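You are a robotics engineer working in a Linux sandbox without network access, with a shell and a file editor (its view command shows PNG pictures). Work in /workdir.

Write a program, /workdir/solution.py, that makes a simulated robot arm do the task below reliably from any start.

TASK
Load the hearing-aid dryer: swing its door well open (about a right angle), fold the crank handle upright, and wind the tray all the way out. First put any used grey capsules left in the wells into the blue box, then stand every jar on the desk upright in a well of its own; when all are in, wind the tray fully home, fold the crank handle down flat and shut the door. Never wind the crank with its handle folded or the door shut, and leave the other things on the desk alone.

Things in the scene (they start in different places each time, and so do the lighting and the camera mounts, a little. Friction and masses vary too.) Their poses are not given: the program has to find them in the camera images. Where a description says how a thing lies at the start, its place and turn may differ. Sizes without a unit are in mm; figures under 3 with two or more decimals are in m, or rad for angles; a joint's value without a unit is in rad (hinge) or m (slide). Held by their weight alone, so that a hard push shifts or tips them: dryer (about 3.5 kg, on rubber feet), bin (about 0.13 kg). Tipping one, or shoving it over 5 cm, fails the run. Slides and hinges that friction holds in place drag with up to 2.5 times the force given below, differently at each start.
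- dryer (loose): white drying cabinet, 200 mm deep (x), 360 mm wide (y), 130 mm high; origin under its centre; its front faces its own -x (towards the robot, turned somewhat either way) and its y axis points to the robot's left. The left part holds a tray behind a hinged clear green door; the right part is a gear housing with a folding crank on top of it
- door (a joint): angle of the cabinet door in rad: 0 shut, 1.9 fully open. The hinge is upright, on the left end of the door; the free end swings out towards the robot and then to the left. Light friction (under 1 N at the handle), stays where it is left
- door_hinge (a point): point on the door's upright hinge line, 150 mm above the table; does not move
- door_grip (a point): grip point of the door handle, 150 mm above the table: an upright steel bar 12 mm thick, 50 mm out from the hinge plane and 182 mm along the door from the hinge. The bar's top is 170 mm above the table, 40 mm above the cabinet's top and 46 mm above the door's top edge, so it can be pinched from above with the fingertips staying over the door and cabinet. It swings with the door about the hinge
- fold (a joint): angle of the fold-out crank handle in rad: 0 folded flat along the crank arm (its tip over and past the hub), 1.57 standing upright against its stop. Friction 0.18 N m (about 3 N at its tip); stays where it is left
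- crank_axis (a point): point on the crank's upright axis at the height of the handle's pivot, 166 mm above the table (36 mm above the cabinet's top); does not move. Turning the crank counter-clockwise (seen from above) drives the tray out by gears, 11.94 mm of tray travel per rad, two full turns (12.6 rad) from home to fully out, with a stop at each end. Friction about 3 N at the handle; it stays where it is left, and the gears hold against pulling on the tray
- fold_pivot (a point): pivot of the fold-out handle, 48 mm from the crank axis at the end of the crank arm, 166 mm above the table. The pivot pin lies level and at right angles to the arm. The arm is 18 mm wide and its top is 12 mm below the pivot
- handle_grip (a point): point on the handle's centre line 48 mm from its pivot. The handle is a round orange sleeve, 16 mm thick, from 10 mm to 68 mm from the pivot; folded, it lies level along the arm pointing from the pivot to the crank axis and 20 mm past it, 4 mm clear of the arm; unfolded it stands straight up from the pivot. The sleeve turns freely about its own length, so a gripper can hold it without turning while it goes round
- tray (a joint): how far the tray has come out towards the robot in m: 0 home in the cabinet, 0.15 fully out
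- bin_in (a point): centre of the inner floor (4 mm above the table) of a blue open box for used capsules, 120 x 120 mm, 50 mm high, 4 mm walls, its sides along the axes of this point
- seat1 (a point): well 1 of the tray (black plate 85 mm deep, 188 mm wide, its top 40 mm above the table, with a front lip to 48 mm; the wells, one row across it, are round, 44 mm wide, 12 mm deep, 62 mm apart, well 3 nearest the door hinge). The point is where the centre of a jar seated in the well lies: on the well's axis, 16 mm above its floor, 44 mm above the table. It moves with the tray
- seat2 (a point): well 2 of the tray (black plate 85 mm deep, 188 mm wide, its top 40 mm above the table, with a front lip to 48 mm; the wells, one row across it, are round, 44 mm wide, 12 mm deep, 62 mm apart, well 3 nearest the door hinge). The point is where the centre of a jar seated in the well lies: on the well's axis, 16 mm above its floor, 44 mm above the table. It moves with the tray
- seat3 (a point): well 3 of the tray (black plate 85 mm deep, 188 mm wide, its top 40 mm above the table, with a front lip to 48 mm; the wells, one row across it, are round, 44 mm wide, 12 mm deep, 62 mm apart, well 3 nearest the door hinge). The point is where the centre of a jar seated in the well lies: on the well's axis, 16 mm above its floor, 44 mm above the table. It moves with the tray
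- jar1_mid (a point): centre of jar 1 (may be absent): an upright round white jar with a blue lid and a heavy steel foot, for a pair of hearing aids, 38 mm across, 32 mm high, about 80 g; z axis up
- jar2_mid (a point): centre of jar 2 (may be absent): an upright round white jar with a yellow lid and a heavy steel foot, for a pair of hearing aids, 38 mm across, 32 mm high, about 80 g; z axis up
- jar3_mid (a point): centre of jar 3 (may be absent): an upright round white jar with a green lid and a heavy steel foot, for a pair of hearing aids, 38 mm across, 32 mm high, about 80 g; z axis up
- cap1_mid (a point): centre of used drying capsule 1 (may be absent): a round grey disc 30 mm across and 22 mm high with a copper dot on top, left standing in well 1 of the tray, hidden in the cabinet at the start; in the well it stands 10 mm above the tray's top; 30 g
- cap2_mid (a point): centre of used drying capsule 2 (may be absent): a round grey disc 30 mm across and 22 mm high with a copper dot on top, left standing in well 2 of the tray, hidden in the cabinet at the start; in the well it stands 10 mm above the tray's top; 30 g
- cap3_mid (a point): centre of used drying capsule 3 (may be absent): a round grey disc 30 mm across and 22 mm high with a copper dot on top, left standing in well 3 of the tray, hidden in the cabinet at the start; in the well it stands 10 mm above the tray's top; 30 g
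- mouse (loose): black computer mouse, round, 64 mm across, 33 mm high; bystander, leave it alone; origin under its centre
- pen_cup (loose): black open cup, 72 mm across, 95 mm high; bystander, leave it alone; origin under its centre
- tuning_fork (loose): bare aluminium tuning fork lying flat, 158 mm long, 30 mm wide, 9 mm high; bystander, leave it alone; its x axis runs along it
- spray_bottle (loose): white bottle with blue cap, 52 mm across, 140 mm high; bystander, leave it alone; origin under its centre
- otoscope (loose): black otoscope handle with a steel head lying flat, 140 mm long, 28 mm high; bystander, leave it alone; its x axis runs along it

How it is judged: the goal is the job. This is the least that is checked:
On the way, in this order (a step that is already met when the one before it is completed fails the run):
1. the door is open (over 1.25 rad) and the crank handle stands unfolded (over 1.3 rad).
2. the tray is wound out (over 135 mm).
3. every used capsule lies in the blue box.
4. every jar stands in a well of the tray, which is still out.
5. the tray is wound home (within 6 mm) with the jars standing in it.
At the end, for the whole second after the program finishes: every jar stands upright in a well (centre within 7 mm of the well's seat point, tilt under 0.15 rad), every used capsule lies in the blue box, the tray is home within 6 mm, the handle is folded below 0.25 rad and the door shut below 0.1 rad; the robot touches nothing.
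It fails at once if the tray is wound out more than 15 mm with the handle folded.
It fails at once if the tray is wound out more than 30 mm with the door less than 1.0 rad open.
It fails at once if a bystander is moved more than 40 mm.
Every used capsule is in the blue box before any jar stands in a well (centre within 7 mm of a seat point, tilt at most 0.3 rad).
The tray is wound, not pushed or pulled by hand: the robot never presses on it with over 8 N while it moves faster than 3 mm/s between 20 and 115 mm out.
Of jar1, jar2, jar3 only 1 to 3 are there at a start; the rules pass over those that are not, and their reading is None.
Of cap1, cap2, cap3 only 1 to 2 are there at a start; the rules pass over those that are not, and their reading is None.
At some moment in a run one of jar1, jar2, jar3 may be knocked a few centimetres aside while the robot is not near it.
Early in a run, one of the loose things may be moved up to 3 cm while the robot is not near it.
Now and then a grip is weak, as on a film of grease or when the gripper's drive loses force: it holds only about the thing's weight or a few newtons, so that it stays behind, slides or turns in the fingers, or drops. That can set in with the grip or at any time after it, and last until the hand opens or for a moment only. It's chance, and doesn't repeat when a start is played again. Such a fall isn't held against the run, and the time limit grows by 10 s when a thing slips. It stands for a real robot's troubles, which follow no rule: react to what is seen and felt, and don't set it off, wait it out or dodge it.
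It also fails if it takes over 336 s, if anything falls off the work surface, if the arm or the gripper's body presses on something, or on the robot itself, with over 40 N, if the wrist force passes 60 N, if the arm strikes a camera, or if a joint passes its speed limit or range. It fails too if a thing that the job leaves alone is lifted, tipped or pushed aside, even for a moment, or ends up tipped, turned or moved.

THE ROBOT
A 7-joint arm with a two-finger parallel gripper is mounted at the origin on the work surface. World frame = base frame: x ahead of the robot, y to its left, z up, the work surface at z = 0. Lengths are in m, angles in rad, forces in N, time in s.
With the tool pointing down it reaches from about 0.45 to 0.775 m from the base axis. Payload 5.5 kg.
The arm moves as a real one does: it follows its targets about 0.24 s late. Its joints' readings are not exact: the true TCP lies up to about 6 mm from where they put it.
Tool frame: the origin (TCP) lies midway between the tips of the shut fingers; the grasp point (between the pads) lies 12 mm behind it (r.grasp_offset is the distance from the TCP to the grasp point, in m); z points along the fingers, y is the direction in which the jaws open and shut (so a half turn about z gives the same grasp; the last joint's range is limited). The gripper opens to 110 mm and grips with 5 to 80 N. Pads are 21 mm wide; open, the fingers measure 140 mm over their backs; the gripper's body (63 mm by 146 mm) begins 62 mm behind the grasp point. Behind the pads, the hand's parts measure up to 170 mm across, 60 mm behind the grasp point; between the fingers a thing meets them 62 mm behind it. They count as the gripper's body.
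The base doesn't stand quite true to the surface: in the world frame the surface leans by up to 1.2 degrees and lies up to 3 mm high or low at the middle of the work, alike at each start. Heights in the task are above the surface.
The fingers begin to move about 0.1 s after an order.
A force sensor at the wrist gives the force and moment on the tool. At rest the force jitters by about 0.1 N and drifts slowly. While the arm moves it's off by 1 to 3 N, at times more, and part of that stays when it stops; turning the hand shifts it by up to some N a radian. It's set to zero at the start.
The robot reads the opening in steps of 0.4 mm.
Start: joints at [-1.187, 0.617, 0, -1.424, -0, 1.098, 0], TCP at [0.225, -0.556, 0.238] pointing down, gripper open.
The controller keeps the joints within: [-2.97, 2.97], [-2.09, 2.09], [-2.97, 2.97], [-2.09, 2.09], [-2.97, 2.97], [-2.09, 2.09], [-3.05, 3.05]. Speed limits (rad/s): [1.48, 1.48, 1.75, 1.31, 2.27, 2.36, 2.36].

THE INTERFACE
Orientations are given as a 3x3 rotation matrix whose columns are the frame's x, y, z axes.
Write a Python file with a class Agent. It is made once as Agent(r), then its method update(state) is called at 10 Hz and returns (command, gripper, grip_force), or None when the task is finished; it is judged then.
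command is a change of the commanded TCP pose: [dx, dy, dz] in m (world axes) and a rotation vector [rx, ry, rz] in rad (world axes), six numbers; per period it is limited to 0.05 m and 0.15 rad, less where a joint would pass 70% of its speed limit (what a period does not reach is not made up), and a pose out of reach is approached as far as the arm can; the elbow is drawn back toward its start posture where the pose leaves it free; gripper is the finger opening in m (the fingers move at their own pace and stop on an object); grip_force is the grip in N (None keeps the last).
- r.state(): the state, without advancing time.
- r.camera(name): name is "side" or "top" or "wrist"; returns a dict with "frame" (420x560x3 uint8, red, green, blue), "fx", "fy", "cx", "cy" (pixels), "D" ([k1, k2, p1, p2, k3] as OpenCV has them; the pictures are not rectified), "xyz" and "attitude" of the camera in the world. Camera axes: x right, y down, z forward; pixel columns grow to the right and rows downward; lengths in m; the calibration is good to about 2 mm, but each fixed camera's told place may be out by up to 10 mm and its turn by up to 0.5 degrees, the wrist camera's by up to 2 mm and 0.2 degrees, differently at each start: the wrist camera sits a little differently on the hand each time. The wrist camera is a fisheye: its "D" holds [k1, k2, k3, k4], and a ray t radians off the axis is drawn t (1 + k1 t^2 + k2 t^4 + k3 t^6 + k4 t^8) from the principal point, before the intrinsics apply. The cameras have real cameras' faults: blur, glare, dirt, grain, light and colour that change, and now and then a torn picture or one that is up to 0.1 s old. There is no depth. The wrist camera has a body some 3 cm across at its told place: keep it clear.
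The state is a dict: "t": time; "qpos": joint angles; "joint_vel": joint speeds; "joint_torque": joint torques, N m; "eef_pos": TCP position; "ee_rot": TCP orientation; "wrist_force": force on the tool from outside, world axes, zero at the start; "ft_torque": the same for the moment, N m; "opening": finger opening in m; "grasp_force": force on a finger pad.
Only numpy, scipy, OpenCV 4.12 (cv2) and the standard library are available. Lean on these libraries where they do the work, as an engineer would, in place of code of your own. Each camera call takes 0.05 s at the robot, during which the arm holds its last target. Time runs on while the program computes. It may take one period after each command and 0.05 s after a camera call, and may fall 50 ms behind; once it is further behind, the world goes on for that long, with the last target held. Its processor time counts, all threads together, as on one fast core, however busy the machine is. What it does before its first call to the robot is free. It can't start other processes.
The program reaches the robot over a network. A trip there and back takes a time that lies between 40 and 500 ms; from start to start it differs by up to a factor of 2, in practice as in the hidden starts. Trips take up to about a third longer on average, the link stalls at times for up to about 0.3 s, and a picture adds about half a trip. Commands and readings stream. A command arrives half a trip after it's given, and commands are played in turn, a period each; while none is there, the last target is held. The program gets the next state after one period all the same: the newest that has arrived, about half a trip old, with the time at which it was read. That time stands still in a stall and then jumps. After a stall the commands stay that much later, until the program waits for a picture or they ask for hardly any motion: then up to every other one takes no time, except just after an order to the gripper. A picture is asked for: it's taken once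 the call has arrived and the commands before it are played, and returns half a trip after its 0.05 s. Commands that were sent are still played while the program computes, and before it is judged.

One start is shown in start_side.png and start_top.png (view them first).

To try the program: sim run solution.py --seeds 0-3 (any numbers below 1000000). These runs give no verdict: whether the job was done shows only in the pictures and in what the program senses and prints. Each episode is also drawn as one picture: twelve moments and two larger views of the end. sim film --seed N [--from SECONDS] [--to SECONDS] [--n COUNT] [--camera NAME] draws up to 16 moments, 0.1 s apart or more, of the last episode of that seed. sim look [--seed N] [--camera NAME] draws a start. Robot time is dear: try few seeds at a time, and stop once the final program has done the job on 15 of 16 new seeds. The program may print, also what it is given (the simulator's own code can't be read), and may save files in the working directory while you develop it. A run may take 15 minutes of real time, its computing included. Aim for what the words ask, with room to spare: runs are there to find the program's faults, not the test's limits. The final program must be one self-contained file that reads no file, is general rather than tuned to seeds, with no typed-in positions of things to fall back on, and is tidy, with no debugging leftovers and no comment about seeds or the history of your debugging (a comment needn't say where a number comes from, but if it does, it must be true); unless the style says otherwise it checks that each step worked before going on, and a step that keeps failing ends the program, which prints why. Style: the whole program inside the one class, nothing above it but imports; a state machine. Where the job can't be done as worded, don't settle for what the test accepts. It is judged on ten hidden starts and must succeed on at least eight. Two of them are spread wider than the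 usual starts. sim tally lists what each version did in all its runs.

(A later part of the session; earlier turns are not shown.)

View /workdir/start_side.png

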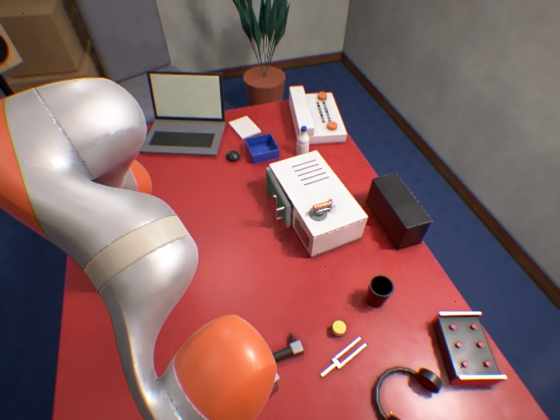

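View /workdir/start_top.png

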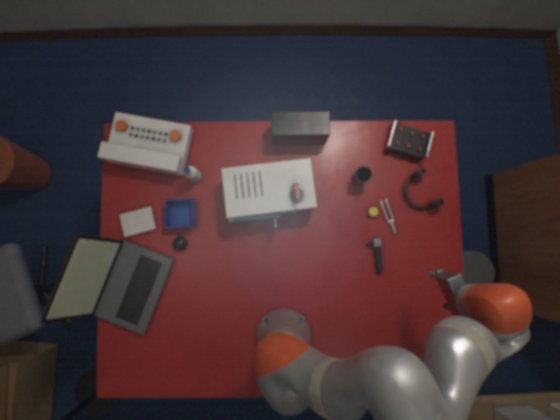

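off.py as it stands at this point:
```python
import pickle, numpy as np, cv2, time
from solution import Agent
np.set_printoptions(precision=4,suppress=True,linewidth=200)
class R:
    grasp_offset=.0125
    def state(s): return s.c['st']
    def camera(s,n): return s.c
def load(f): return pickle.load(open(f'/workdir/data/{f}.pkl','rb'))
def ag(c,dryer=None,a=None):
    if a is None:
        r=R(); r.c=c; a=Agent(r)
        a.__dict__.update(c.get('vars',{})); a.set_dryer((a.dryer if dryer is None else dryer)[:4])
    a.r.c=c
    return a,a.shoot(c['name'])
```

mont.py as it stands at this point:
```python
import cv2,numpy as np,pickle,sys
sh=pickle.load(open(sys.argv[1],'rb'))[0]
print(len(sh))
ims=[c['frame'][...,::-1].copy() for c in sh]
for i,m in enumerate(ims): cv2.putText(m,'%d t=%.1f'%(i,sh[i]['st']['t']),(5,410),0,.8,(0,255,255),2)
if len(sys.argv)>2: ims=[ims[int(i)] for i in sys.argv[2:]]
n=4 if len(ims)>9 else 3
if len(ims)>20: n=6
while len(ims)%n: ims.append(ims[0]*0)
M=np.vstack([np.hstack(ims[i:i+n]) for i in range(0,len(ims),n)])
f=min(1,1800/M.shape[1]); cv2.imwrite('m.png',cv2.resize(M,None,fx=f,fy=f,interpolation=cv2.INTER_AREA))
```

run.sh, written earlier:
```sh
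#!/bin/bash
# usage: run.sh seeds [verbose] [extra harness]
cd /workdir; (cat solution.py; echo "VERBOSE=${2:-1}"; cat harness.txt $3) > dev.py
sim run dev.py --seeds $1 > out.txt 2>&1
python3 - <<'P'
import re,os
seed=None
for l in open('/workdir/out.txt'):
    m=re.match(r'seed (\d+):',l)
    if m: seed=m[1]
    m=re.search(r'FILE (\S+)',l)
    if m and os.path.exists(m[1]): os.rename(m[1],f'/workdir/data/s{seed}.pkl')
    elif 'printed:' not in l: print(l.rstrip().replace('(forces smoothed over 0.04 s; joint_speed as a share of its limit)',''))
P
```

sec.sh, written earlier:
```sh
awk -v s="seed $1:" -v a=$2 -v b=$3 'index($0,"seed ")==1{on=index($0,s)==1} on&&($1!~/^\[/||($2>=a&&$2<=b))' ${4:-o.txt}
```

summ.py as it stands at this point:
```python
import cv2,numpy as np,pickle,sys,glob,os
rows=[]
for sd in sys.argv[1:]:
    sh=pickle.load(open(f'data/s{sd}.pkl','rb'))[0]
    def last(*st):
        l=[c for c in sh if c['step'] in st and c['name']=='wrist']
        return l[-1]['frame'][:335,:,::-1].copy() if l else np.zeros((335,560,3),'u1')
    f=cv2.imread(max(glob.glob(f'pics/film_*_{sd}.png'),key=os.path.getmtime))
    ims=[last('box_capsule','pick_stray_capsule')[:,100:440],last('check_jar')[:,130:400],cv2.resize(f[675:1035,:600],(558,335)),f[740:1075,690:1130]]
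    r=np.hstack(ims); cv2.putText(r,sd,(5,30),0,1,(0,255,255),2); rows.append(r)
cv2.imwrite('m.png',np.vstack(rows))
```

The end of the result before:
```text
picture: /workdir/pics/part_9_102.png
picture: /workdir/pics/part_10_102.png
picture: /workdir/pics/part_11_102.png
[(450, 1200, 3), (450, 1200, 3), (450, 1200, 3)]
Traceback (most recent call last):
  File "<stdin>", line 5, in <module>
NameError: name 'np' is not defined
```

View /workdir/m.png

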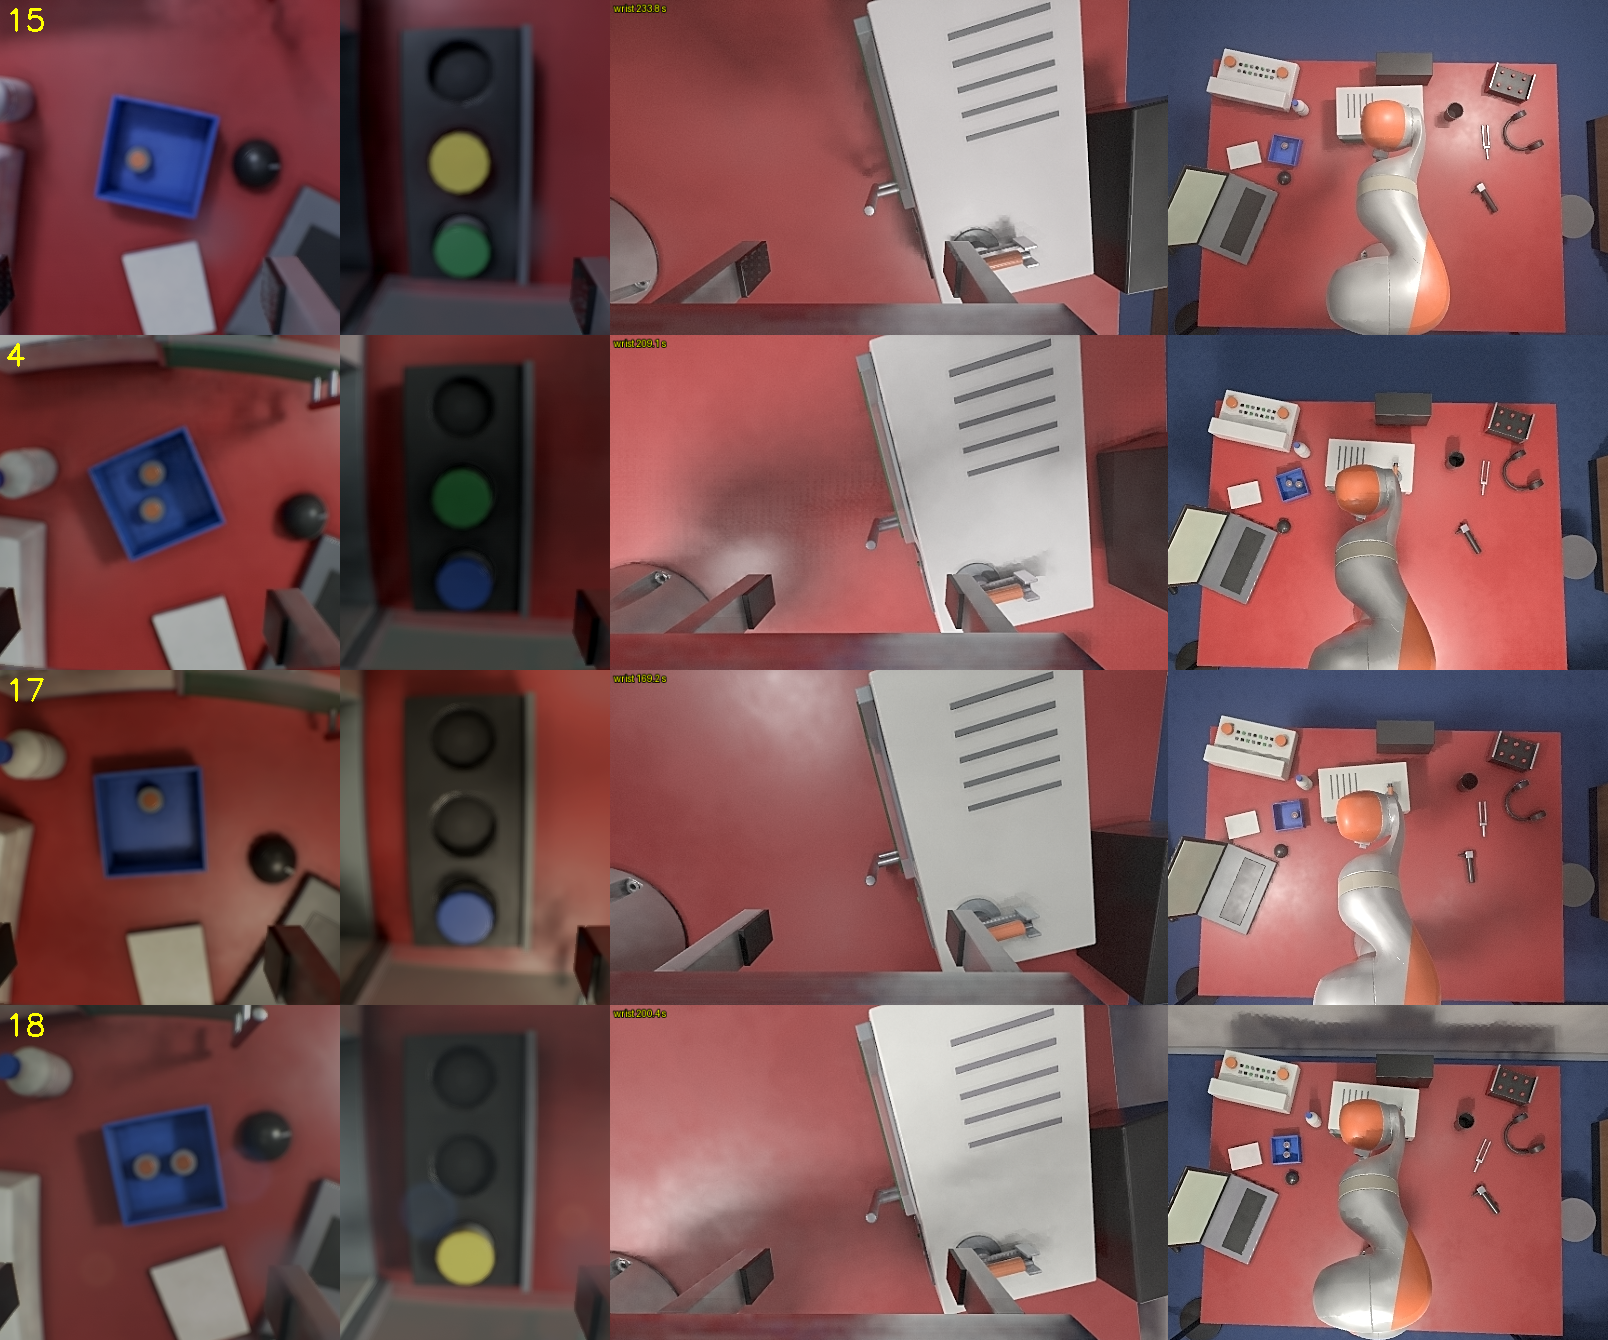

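```bash
cd /workdir && cat > ver.py <<'E'
import cv2,numpy as np,sys,glob,os,re,subprocess
txt=''.join(open(f).read() for f in sorted(glob.glob('v[0-9]*.txt'),key=os.path.getmtime))
def film(sd,t,cam):
    o=subprocess.run(f'sim film --seed {sd} --from {t} --to {t} --n 1 --camera {cam}',shell=True,capture_output=True,text=True).stdout
    return cv2.imread(o.split()[-1])[:,:600]
rows=[]
for a in sys.argv[1:]:
    sd,_,t=a.partition(':'); T=float(re.findall(rf'seed {sd}: ran \(([\d.]+)',txt)[-1])
    f=cv2.imread(max(glob.glob(f'pics/film_*_{sd}.png'),key=os.path.getmtime))
    ims=[film(sd,0,'top')[95:345,150:470],cv2.resize(film(sd,float(t) if t else round(T-53,1),'wrist')[70:320,:480],(480,250)),f[700:950+0,200:500] if 0 else f[745:995,200:520],cv2.resize(f[810:970,770:1030],(406,250),interpolation=cv2.INTER_CUBIC)]
    r=np.hstack(ims); cv2.putText(r,sd,(5,30),0,1,(0,255,255),2); rows.append(r)
cv2.imwrite('m.png',np.vstack(rows))
E
sim run solution.py --seeds 104-107 2>&1 | tee v2.txt | grep -v 'drawn\|printed'; python3 ver.py 100 101 102:153 103
```

View /workdir/m.png

```text
seed 104: ran (174.97 s, 2.48 s of it while the program computed)
  peaks (forces smoothed over 0.04 s; joint_speed as a share of its limit): {'wrist_N': 18.1, 'joint_speed': 0.62}
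    Done: 1 capsule(s) in the box, 1 jar(s) in the shut dryer.
seed 105: ran (191.87 s, 2.08 s of it while the program computed)
  peaks (forces smoothed over 0.04 s; joint_speed as a share of its limit): {'wrist_N': 12.32, 'joint_speed': 0.61}
    Done: 1 capsule(s) in the box, 2 jar(s) in the shut dryer.
seed 106: ran (206.75 s, 1.67 s of it while the program computed)
  peaks (forces smoothed over 0.04 s; joint_speed as a share of its limit): {'wrist_N': 11.83, 'joint_speed': 0.59}
    Done: 1 capsule(s) in the box, 3 jar(s) in the shut dryer.
seed 107: ran (199.17 s, 2.26 s of it while the program computed)
  peaks (forces smoothed over 0.04 s; joint_speed as a share of its limit): {'wrist_N': 13.73, 'joint_speed': 0.57}
    Done: 2 capsule(s) in the box, 2 jar(s) in the shut dryer.
4 run
```

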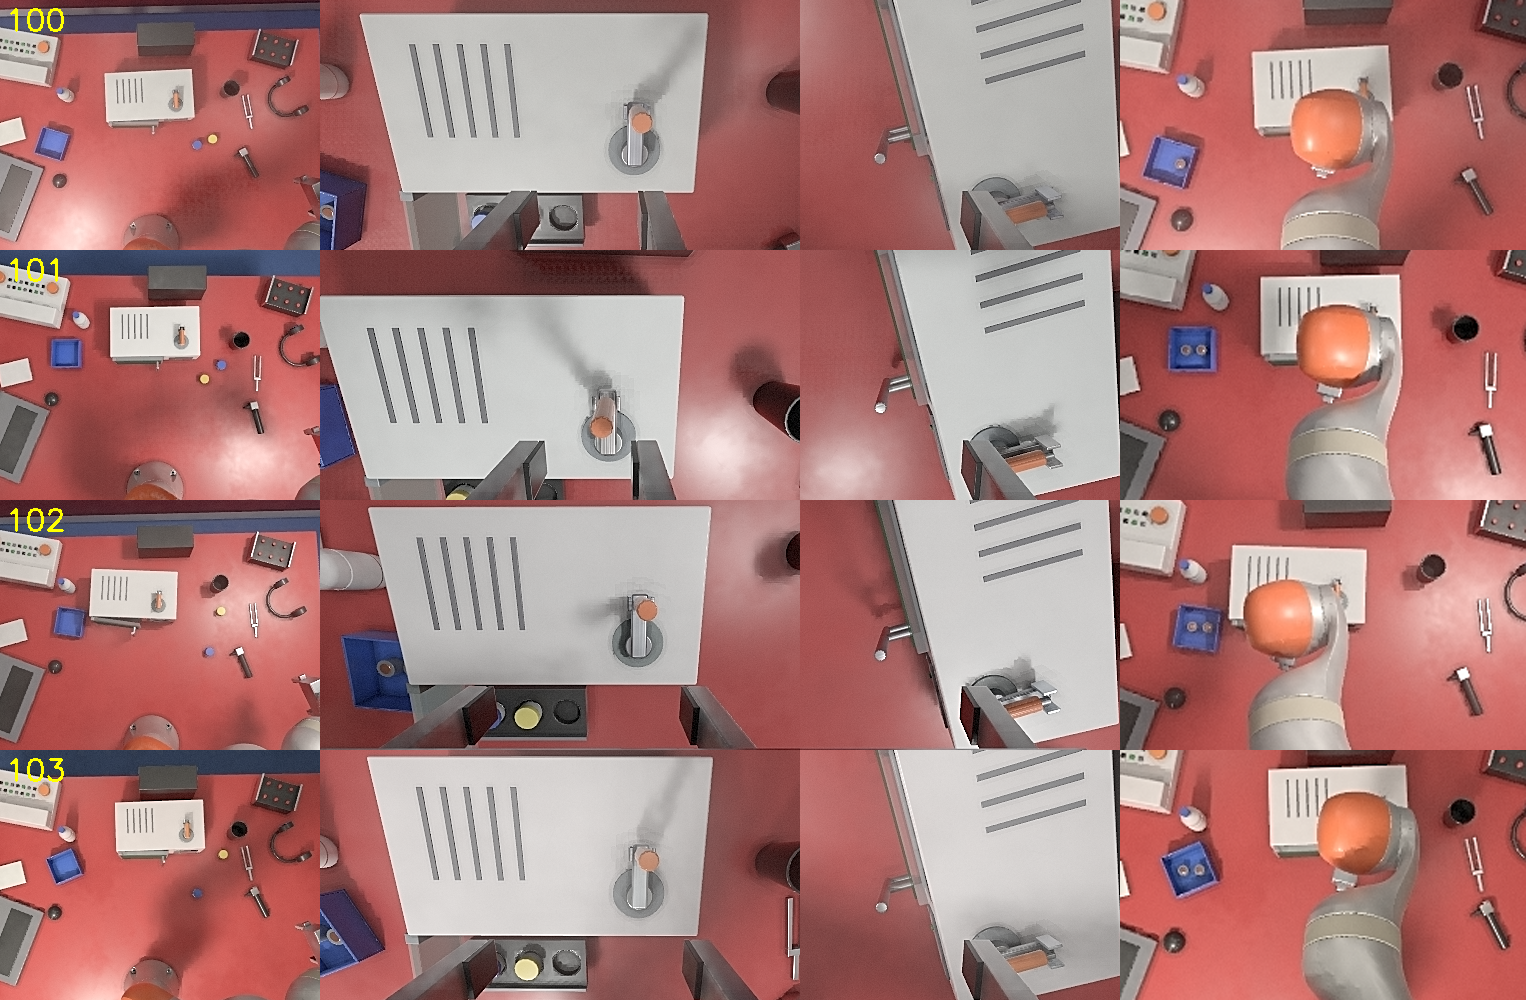

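```bash
cd /workdir && sed -i 's/T-53,1/T-57.5,1/' ver.py && sim run solution.py --seeds 108-111 2>&1 | tee v3.txt | grep -v 'drawn\|printed'; python3 ver.py 100 101 104 105 106 107
```

View /workdir/m.png

```text
seed 108: ran (219.08 s, 1.68 s of it while the program computed)
  peaks (forces smoothed over 0.04 s; joint_speed as a share of its limit): {'wrist_N': 13.97, 'joint_speed': 0.54}
    Done: 2 capsule(s) in the box, 3 jar(s) in the shut dryer.
seed 109: ran (172.7 s, 2.51 s of it while the program computed)
  peaks (forces smoothed over 0.04 s; joint_speed as a share of its limit): {'wrist_N': 14.33, 'joint_speed': 0.63}
    Done: 1 capsule(s) in the box, 1 jar(s) in the shut dryer.
seed 110: ran (233.96 s, 2.6 s of it while the program computed)
  peaks (forces smoothed over 0.04 s; joint_speed as a share of its limit): {'wrist_N': 13.2, 'joint_speed': 0.56}
    Done: 2 capsule(s) in the box, 2 jar(s) in the shut dryer.
seed 111: ran (212.77 s, 1.82 s of it while the program computed)
  peaks (forces smoothed over 0.04 s; joint_speed as a share of its limit): {'wrist_N': 11.34, 'joint_speed': 0.59}
    Done: 1 capsule(s) in the box, 3 jar(s) in the shut dryer.
4 run
```

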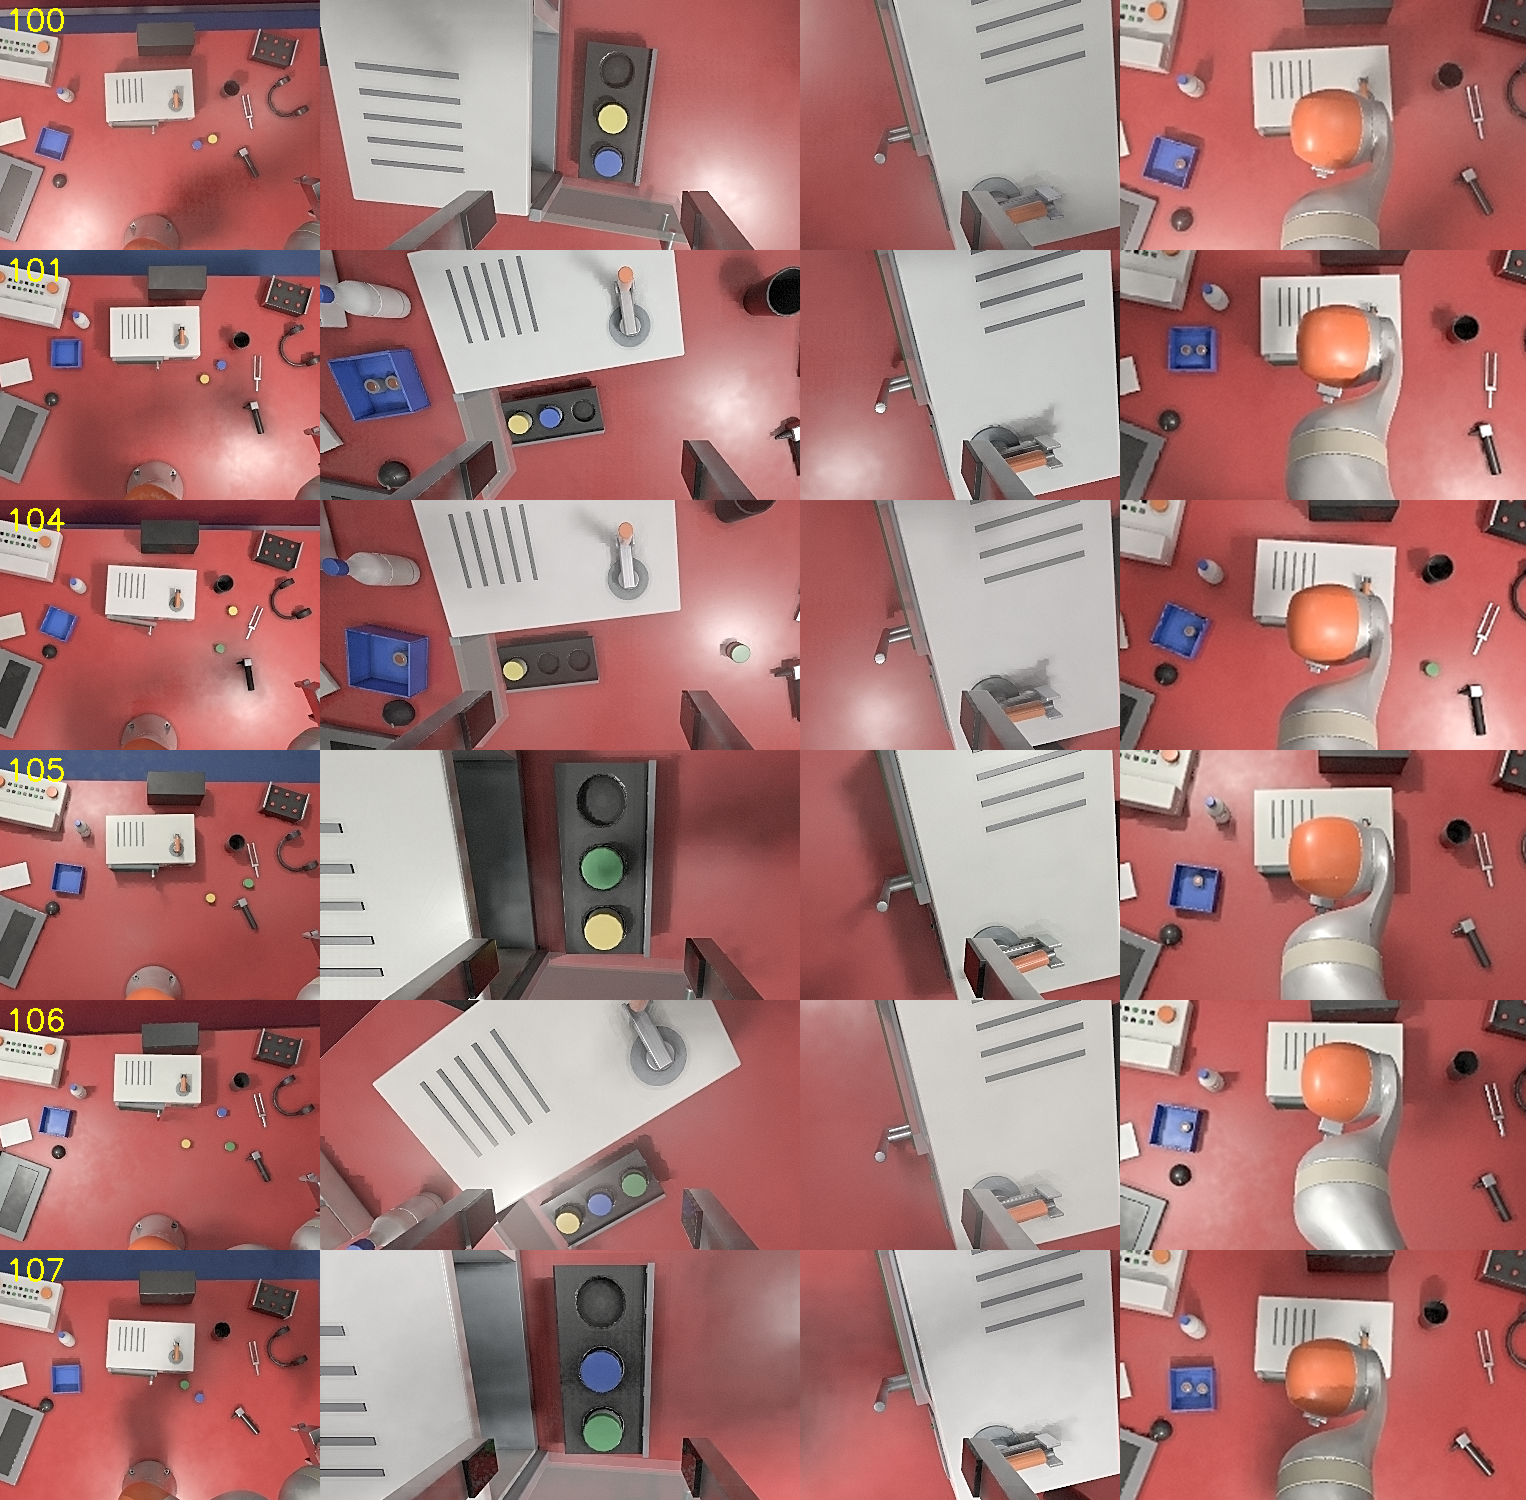

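```bash
cd /workdir && cat > stop.txt <<'E'
_B2=Agent
class Agent(_B2):
    def wind_home(s):
        s.shoot('top'); s.shoot('side'); print('END OF TEST')
        yield np.zeros(6)
        return None
E
python3 ver.py 108 109 110 111; ./run.sh 104 1 stop.txt > o.txt; bash sec.sh 104 85 130
```

View /workdir/m.png

```text
seed 104: ran (120.71 s, 2.11 s of it while the program computed)
  peaks : {'wrist_N': 18.24, 'joint_speed': 0.62}
       [15] 87.3 fit tray [-0.1859  0.068   0.0388] 0.96
       [15] 87.3 spots orange []
       [15] 87.3 spots orange []
       [15] 87.3 spots orange []
       [15] 87.3 -> find_jars
       [16] 90.6 spots blue [(0.03, [-0.034, -0.093, 0.032]), (0.01, [-0.032, 0.184, 0.032]), (0.01, [-0.177, 0.137, 0.032])]
       [16] 90.6 spots blue [(0.04, [-0.103, 0.434, 0.032]), (0.04, [0.028, 0.351, 0.032]), (0.03, [-0.184, 0.46, 0.032])]
       [16] 90.6 spots blue [(0.08, [-0.181, 0.441, 0.032]), (0.08, [-0.124, 0.424, 0.032]), (0.07, [-0.146, 0.315, 0.032])]
       [16] 90.6 spots yellow [(0.24, [0.004, -0.376, 0.032])]
       [16] 90.6 fit None [ 0.0032 -0.3771  0.0197] 1.0
       [16] 90.6 spots green [(0.03, [-0.212, -0.317, 0.032])]
       [16] 90.6 spots green [(0.05, [-0.217, -0.302, 0.032])]
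       [16] 90.6 spots green [(0.05, [-0.222, -0.312, 0.032])]
       [16] 90.6 -> pick_jar
       [17] 96.2 spots yellow [(0.21, [0.006, -0.375, 0.032])]
       [17] 96.2 fit None [ 0.0041 -0.3759  0.0199] 1.0
       [17] 96.2 grasp (array([ 0.0041, -0.3759,  0.018 , -2.2253,  0.    ]), np.float32(0.0))
       [18] 99.2 fit None [ 0.0045 -0.3755  0.0343  0.0192] 1.0
       [18] 101.4 take None 0.0372 20.0 [-0.1 -0.2  0.5]
       [18] 102.7 -> carry_jar
       [19] 108.6 fit None [-0.1862  0.1301  0.096   0.0179] 1.0
       [19] 108.6 -> seat_jar
       [19] 112.1 guarded False [-0.1859  0.1298  0.0506] [-0.   0.3 -0.1] peak 18.5
       [19] 113.2 -> check_jar
       [20] 114.9 fit tray [-0.1858  0.0679  0.0391] 0.88
       [20] 114.9 fit None [-0.1862  0.1305  0.0199] 0.94
       [20] 114.9 -> find_jars
       [21] 118.5 spots blue [(0.46, [-0.129, 0.325, 0.032]), (0.07, [-0.2, 0.374, 0.032]), (0.02, [-0.056, -0.086, 0.032])]
       [21] 118.5 spots green [(0.03, [-0.212, -0.314, 0.032])]
    END OF TEST
       [23] 119.2 -> wind_home
       [23] 119.3 -> None
```

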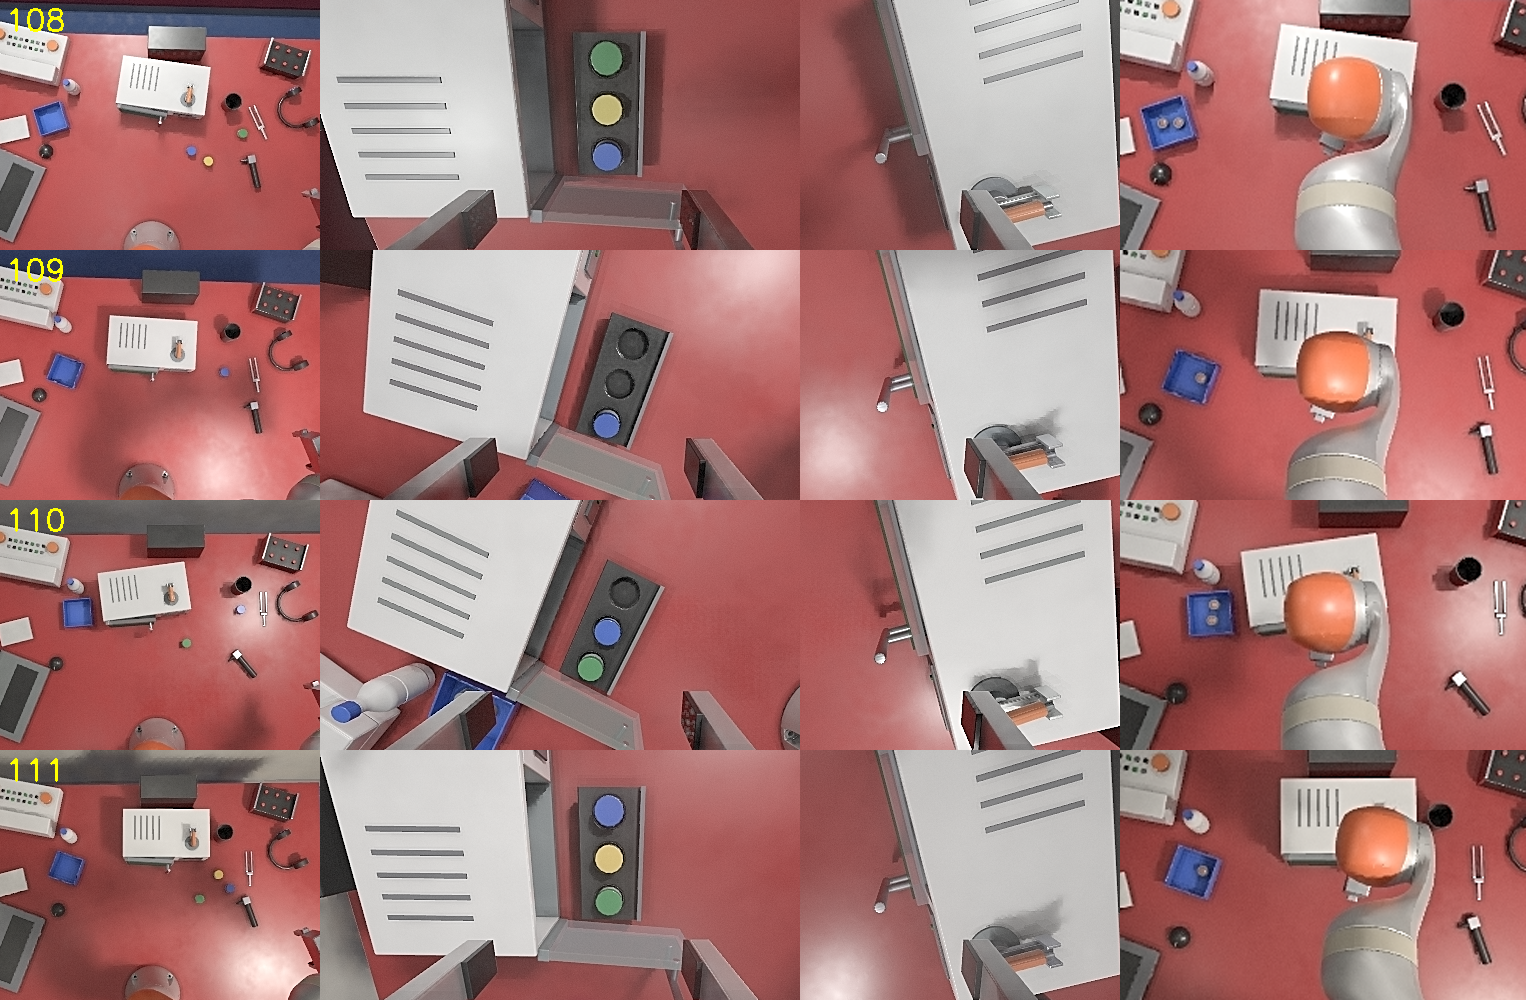

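```bash
cd /workdir && cat > t30.py <<'E'
from off import *
import glob
for f in sorted(glob.glob('data/s*.pkl')):
    sd=f[5:-4]; shots,log=load(sd)
    W=[c for c in shots if c['name']=='wrist' and c['step']=='find_jars']
    if not W: continue
    a,shot=ag(W[0]); a.seated={}
    fx=[ag(c,a=a)[1] for c in shots if c['name']!='wrist' and c['step'] in('find_box','find_jars')][-2:]
    J=a.locate_jars(shot,[])
    if sd=='s104': J['green']=np.array([-.212,-.316,.032])
    centre = np.r_[a.to_local([0.5, 0, 0])[:2], a.JAR_HEIGHT]
    print(sd)
    for v in [shot]+fx:
        T=[];F=[]
        for k in a.COLOURS:
            for s,p in a.find_spots(v,k,centre,.6,.019):
                if p[1]>.192 or not a.may_be_lid(v,k,p): continue
                q=' q%.2f'%a.fit_lid(v,p)[1] if v is shot else ''
                if k in J and np.linalg.norm(p-J[k])<.03: T.append('%s %.3f%s'%(k[0],s,q))
                elif s>.015: F.append('%s %.3f(%.2f,%.2f)%s'%(k[0],s,p[0],p[1],q))
        print('   ',v['name'],T,'FALSE',F[:8])
E
python3 t30.py; python3 mont.py data/s104.pkl 16 11 12
```

View /workdir/m.png

```text
s0
    wrist ['b 0.191 q0.71'] FALSE []
    top ['b 0.177'] FALSE ['y 0.015(0.10,0.12)']
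    side ['b 0.195'] FALSE []
s1
    wrist ['b 0.331 q0.79'] FALSE ['b 0.030(-0.18,-0.46) q0.79', 'b 0.028(-0.02,-0.07) q0.46', 'b 0.024(-0.05,-0.09) q0.40', 'b 0.017(-0.21,0.14) q0.58']
    top ['b 0.256'] FALSE ['b 0.058(-0.21,0.12)', 'b 0.038(-0.22,0.05)', 'g 0.048(-0.07,-0.15)', 'g 0.043(0.00,-0.15)', 'g 0.028(-0.08,-0.08)', 'g 0.018(0.09,0.07)']
    side ['b 0.232'] FALSE ['b 0.026(-0.02,-0.06)']
s10
    wrist ['y 0.264 q1.00'] FALSE ['b 0.018(-0.32,-0.32) q0.65', 'b 0.015(-0.04,-0.08) q0.65']
    top ['y 0.272'] FALSE []
    side ['y 0.228'] FALSE ['b 0.027(-0.00,-0.06)']
s104
    wrist ['y 0.240 q1.00', 'g 0.034 q0.92'] FALSE ['b 0.033(-0.03,-0.09) q0.48']
    top ['y 0.209', 'g 0.047'] FALSE ['y 0.019(0.01,-0.15)', 'y 0.016(-0.19,0.02)']
    side ['y 0.025', 'g 0.046'] FALSE ['b 0.033(-0.21,0.13)']
s12
    wrist ['g 0.162 q1.00'] FALSE ['b 0.021(-0.04,-0.10) q0.42']
    top ['g 0.076'] FALSE []
    side ['g 0.154'] FALSE ['b 0.018(-0.02,-0.05)', 'b 0.016(-0.09,0.12)']
s13
    wrist ['b 0.308 q1.00', 'y 0.212 q1.00', 'g 0.154 q1.00'] FALSE ['b 0.026(-0.05,-0.08) q0.40', 'b 0.026(-0.21,0.03) q0.52', 'b 0.021(-0.21,0.09) q0.56', 'b 0.018(-0.17,0.04) q0.42', 'b 0.016(-0.18,-0.01) q0.54']
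    top ['b 0.167', 'y 0.191'] FALSE ['b 0.034(-0.16,0.09)', 'b 0.029(-0.19,0.05)', 'y 0.025(0.01,0.18)', 'y 0.025(-0.03,0.17)', 'y 0.023(0.06,0.18)', 'y 0.022(-0.06,-0.08)', 'y 0.021(-0.05,0.09)', 'y 0.021(0.03,-0.13)']
    side ['b 0.171', 'y 0.162'] FALSE []
s14
    wrist ['b 0.347 q0.92', 'y 0.203 q1.00', 'g 0.194 q0.92'] FALSE ['b 0.027(-0.04,-0.09) q0.38', 'b 0.026(-0.22,0.14) q0.38', 'b 0.017(-0.17,0.14) q0.40', 'b 0.017(-0.17,0.10) q0.56', 'b 0.016(-0.17,0.00) q0.35']
    top ['b 0.211', 'y 0.199', 'g 0.158'] FALSE ['b 0.042(0.02,-0.35)', 'b 0.036(-0.18,0.01)', 'b 0.032(-0.17,0.11)', 'b 0.031(-0.22,0.10)']
    side ['b 0.211', 'y 0.135', 'g 0.145'] FALSE ['b 0.024(-0.00,-0.06)', 'b 0.019(-0.08,0.04)']
s15
    wrist ['y 0.228 q1.00', 'g 0.144 q1.00'] FALSE ['b 0.033(-0.03,-0.10) q0.38', 'b 0.021(-0.19,0.08) q0.71', 'b 0.019(-0.22,0.00) q0.38', 'b 0.017(-0.03,-0.05) q0.31']
    top ['y 0.167', 'g 0.054'] FALSE ['y 0.026(-0.17,0.03)', 'y 0.023(-0.17,0.14)', 'y 0.018(-0.21,0.07)']
    side ['y 0.204', 'g 0.106'] FALSE ['b 0.018(-0.01,-0.06)']
s16
    wrist ['b 0.296 q1.00', 'y 0.110 q1.00', 'g 0.115 q1.00'] FALSE ['b 0.027(-0.05,-0.09) q0.52']
    top ['b 0.134', 'y 0.203', 'g 0.056'] FALSE []
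    side ['b 0.234', 'y 0.201', 'g 0.129'] FALSE []
s17
    wrist ['b 0.278 q1.00'] FALSE ['b 0.079(-0.07,-0.14) q0.38', 'b 0.024(-0.01,-0.07) q0.33', 'b 0.022(-0.09,-0.06) q0.38', 'b 0.021(-0.04,-0.07) q0.40', 'b 0.021(-0.30,-0.43) q0.83', 'b 0.019(-0.17,0.04) q0.50', 'b 0.015(-0.21,0.03) q0.54', 'b 0.015(-0.21,0.10) q0.58']
    top ['b 0.175'] FALSE ['y 0.046(-0.07,-0.15)']
    side ['b 0.123'] FALSE ['y 0.027(0.13,-0.00)', 'y 0.018(0.08,-0.09)', 'y 0.018(0.11,-0.08)', 'y 0.017(0.04,0.02)', 'y 0.016(-0.03,-0.09)', 'y 0.015(0.02,-0.09)', 'y 0.015(0.05,-0.03)']
s18
    wrist ['y 0.188 q1.00'] FALSE ['b 0.024(-0.19,0.14) q0.50', 'b 0.024(-0.03,-0.09) q0.48', 'b 0.019(-0.20,0.02) q0.48', 'b 0.016(-0.18,0.07) q0.46']
    top ['y 0.132'] FALSE []
    side ['y 0.133'] FALSE ['b 0.023(-0.09,0.10)']
s3
    wrist ['b 0.278 q0.77', 'y 0.152 q0.90', 'g 0.168 q1.00'] FALSE ['b 0.037(-0.05,-0.08) q0.33', 'b 0.027(-0.21,0.04) q0.56', 'b 0.027(-0.21,0.10) q0.52', 'b 0.023(-0.17,0.04) q0.46', 'b 0.021(-0.17,0.10) q0.48', 'b 0.015(-0.17,-0.00) q0.46']
    top ['b 0.174', 'y 0.179', 'g 0.134'] FALSE ['y 0.068(-0.16,0.10)', 'y 0.056(-0.20,0.10)', 'y 0.056(-0.10,0.09)', 'y 0.053(-0.10,0.13)', 'y 0.052(-0.10,0.06)', 'y 0.048(-0.16,0.05)', 'y 0.035(-0.10,-0.00)', 'y 0.030(0.01,-0.14)']
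    side ['b 0.066', 'y 0.150', 'g 0.050'] FALSE ['y 0.024(0.01,-0.11)']
s4
    wrist ['b 0.251 q1.00', 'g 0.152 q0.98'] FALSE ['b 0.027(-0.03,-0.10) q0.56']
    top ['b 0.109', 'g 0.088'] FALSE ['y 0.023(-0.07,0.18)', 'y 0.016(-0.21,0.03)']
    side ['b 0.085', 'g 0.076'] FALSE ['y 0.030(-0.02,-0.09)', 'y 0.027(-0.07,-0.02)', 'y 0.020(0.11,0.17)', 'y 0.017(0.11,0.06)', 'y 0.016(-0.19,0.04)']
s5
    wrist ['y 0.179 q0.85', 'g 0.171 q0.88'] FALSE ['b 0.024(-0.05,-0.08) q0.29']
    top ['y 0.190', 'g 0.138'] FALSE ['b 0.074(-0.22,0.14)', 'b 0.040(-0.30,-0.36)', 'b 0.036(-0.16,0.14)', 'b 0.034(-0.04,-0.11)', 'b 0.030(-0.21,0.02)', 'b 0.026(-0.20,0.08)', 'b 0.019(0.08,0.13)', 'b 0.016(0.09,-0.16)']
    side ['y 0.142', 'g 0.089'] FALSE []
s6
    wrist ['g 0.158 q1.00'] FALSE ['b 0.024(-0.05,-0.09) q0.42', 'b 0.024(-0.17,0.01) q0.48', 'b 0.019(-0.22,0.02) q0.46', 'b 0.018(-0.17,0.14) q0.52']
    top ['g 0.116'] FALSE ['y 0.024(-0.06,0.16)', 'y 0.020(-0.01,0.08)', 'y 0.019(0.10,0.17)']
    side ['g 0.150'] FALSE []
s7
    wrist ['b 0.343 q1.00', 'y 0.234 q0.75', 'g 0.166 q0.92'] FALSE ['b 0.046(-0.21,-0.39) q0.69', 'b 0.023(-0.05,-0.11) q0.44']
    top ['b 0.229', 'y 0.249', 'g 0.115'] FALSE ['y 0.029(-0.17,0.11)', 'y 0.026(-0.21,0.07)', 'y 0.017(0.01,-0.13)', 'y 0.017(-0.04,-0.10)']
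    side ['b 0.219', 'y 0.199', 'g 0.093'] FALSE ['y 0.033(-0.18,0.12)', 'y 0.022(-0.03,-0.03)', 'y 0.021(-0.17,0.01)', 'y 0.017(-0.17,0.04)']
s8
    wrist ['g 0.140 q1.00'] FALSE ['b 0.029(-0.04,-0.09) q0.50', 'b 0.016(-0.17,0.01) q0.44', 'b 0.016(-0.17,0.14) q0.40']
    top ['g 0.121'] FALSE ['y 0.046(-0.06,-0.16)', 'y 0.042(-0.07,-0.11)', 'y 0.027(0.03,-0.16)', 'y 0.027(0.00,-0.16)', 'y 0.023(0.10,0.17)', 'y 0.022(0.03,0.17)', 'y 0.017(0.11,0.10)']
    side ['g 0.140'] FALSE ['b 0.048(-0.20,0.12)', 'b 0.043(-0.21,0.08)']
s9
    wrist ['b 0.244 q0.92', 'y 0.160 q1.00'] FALSE ['b 0.033(-0.04,-0.09) q0.52', 'b 0.026(-0.17,0.09) q0.52', 'b 0.022(-0.17,0.14) q0.38', 'b 0.019(-0.27,-0.43) q0.65']
    top ['b 0.097', 'y 0.188'] FALSE ['y 0.018(0.06,-0.11)', 'y 0.016(-0.18,0.01)', 'y 0.015(-0.01,-0.11)']
    side ['b 0.152', 'y 0.098'] FALSE ['b 0.051(-0.19,0.15)', 'b 0.038(-0.22,0.06)', 'b 0.027(-0.22,0.01)', 'b 0.018(-0.09,0.05)', 'b 0.017(-0.09,0.09)']
24
```

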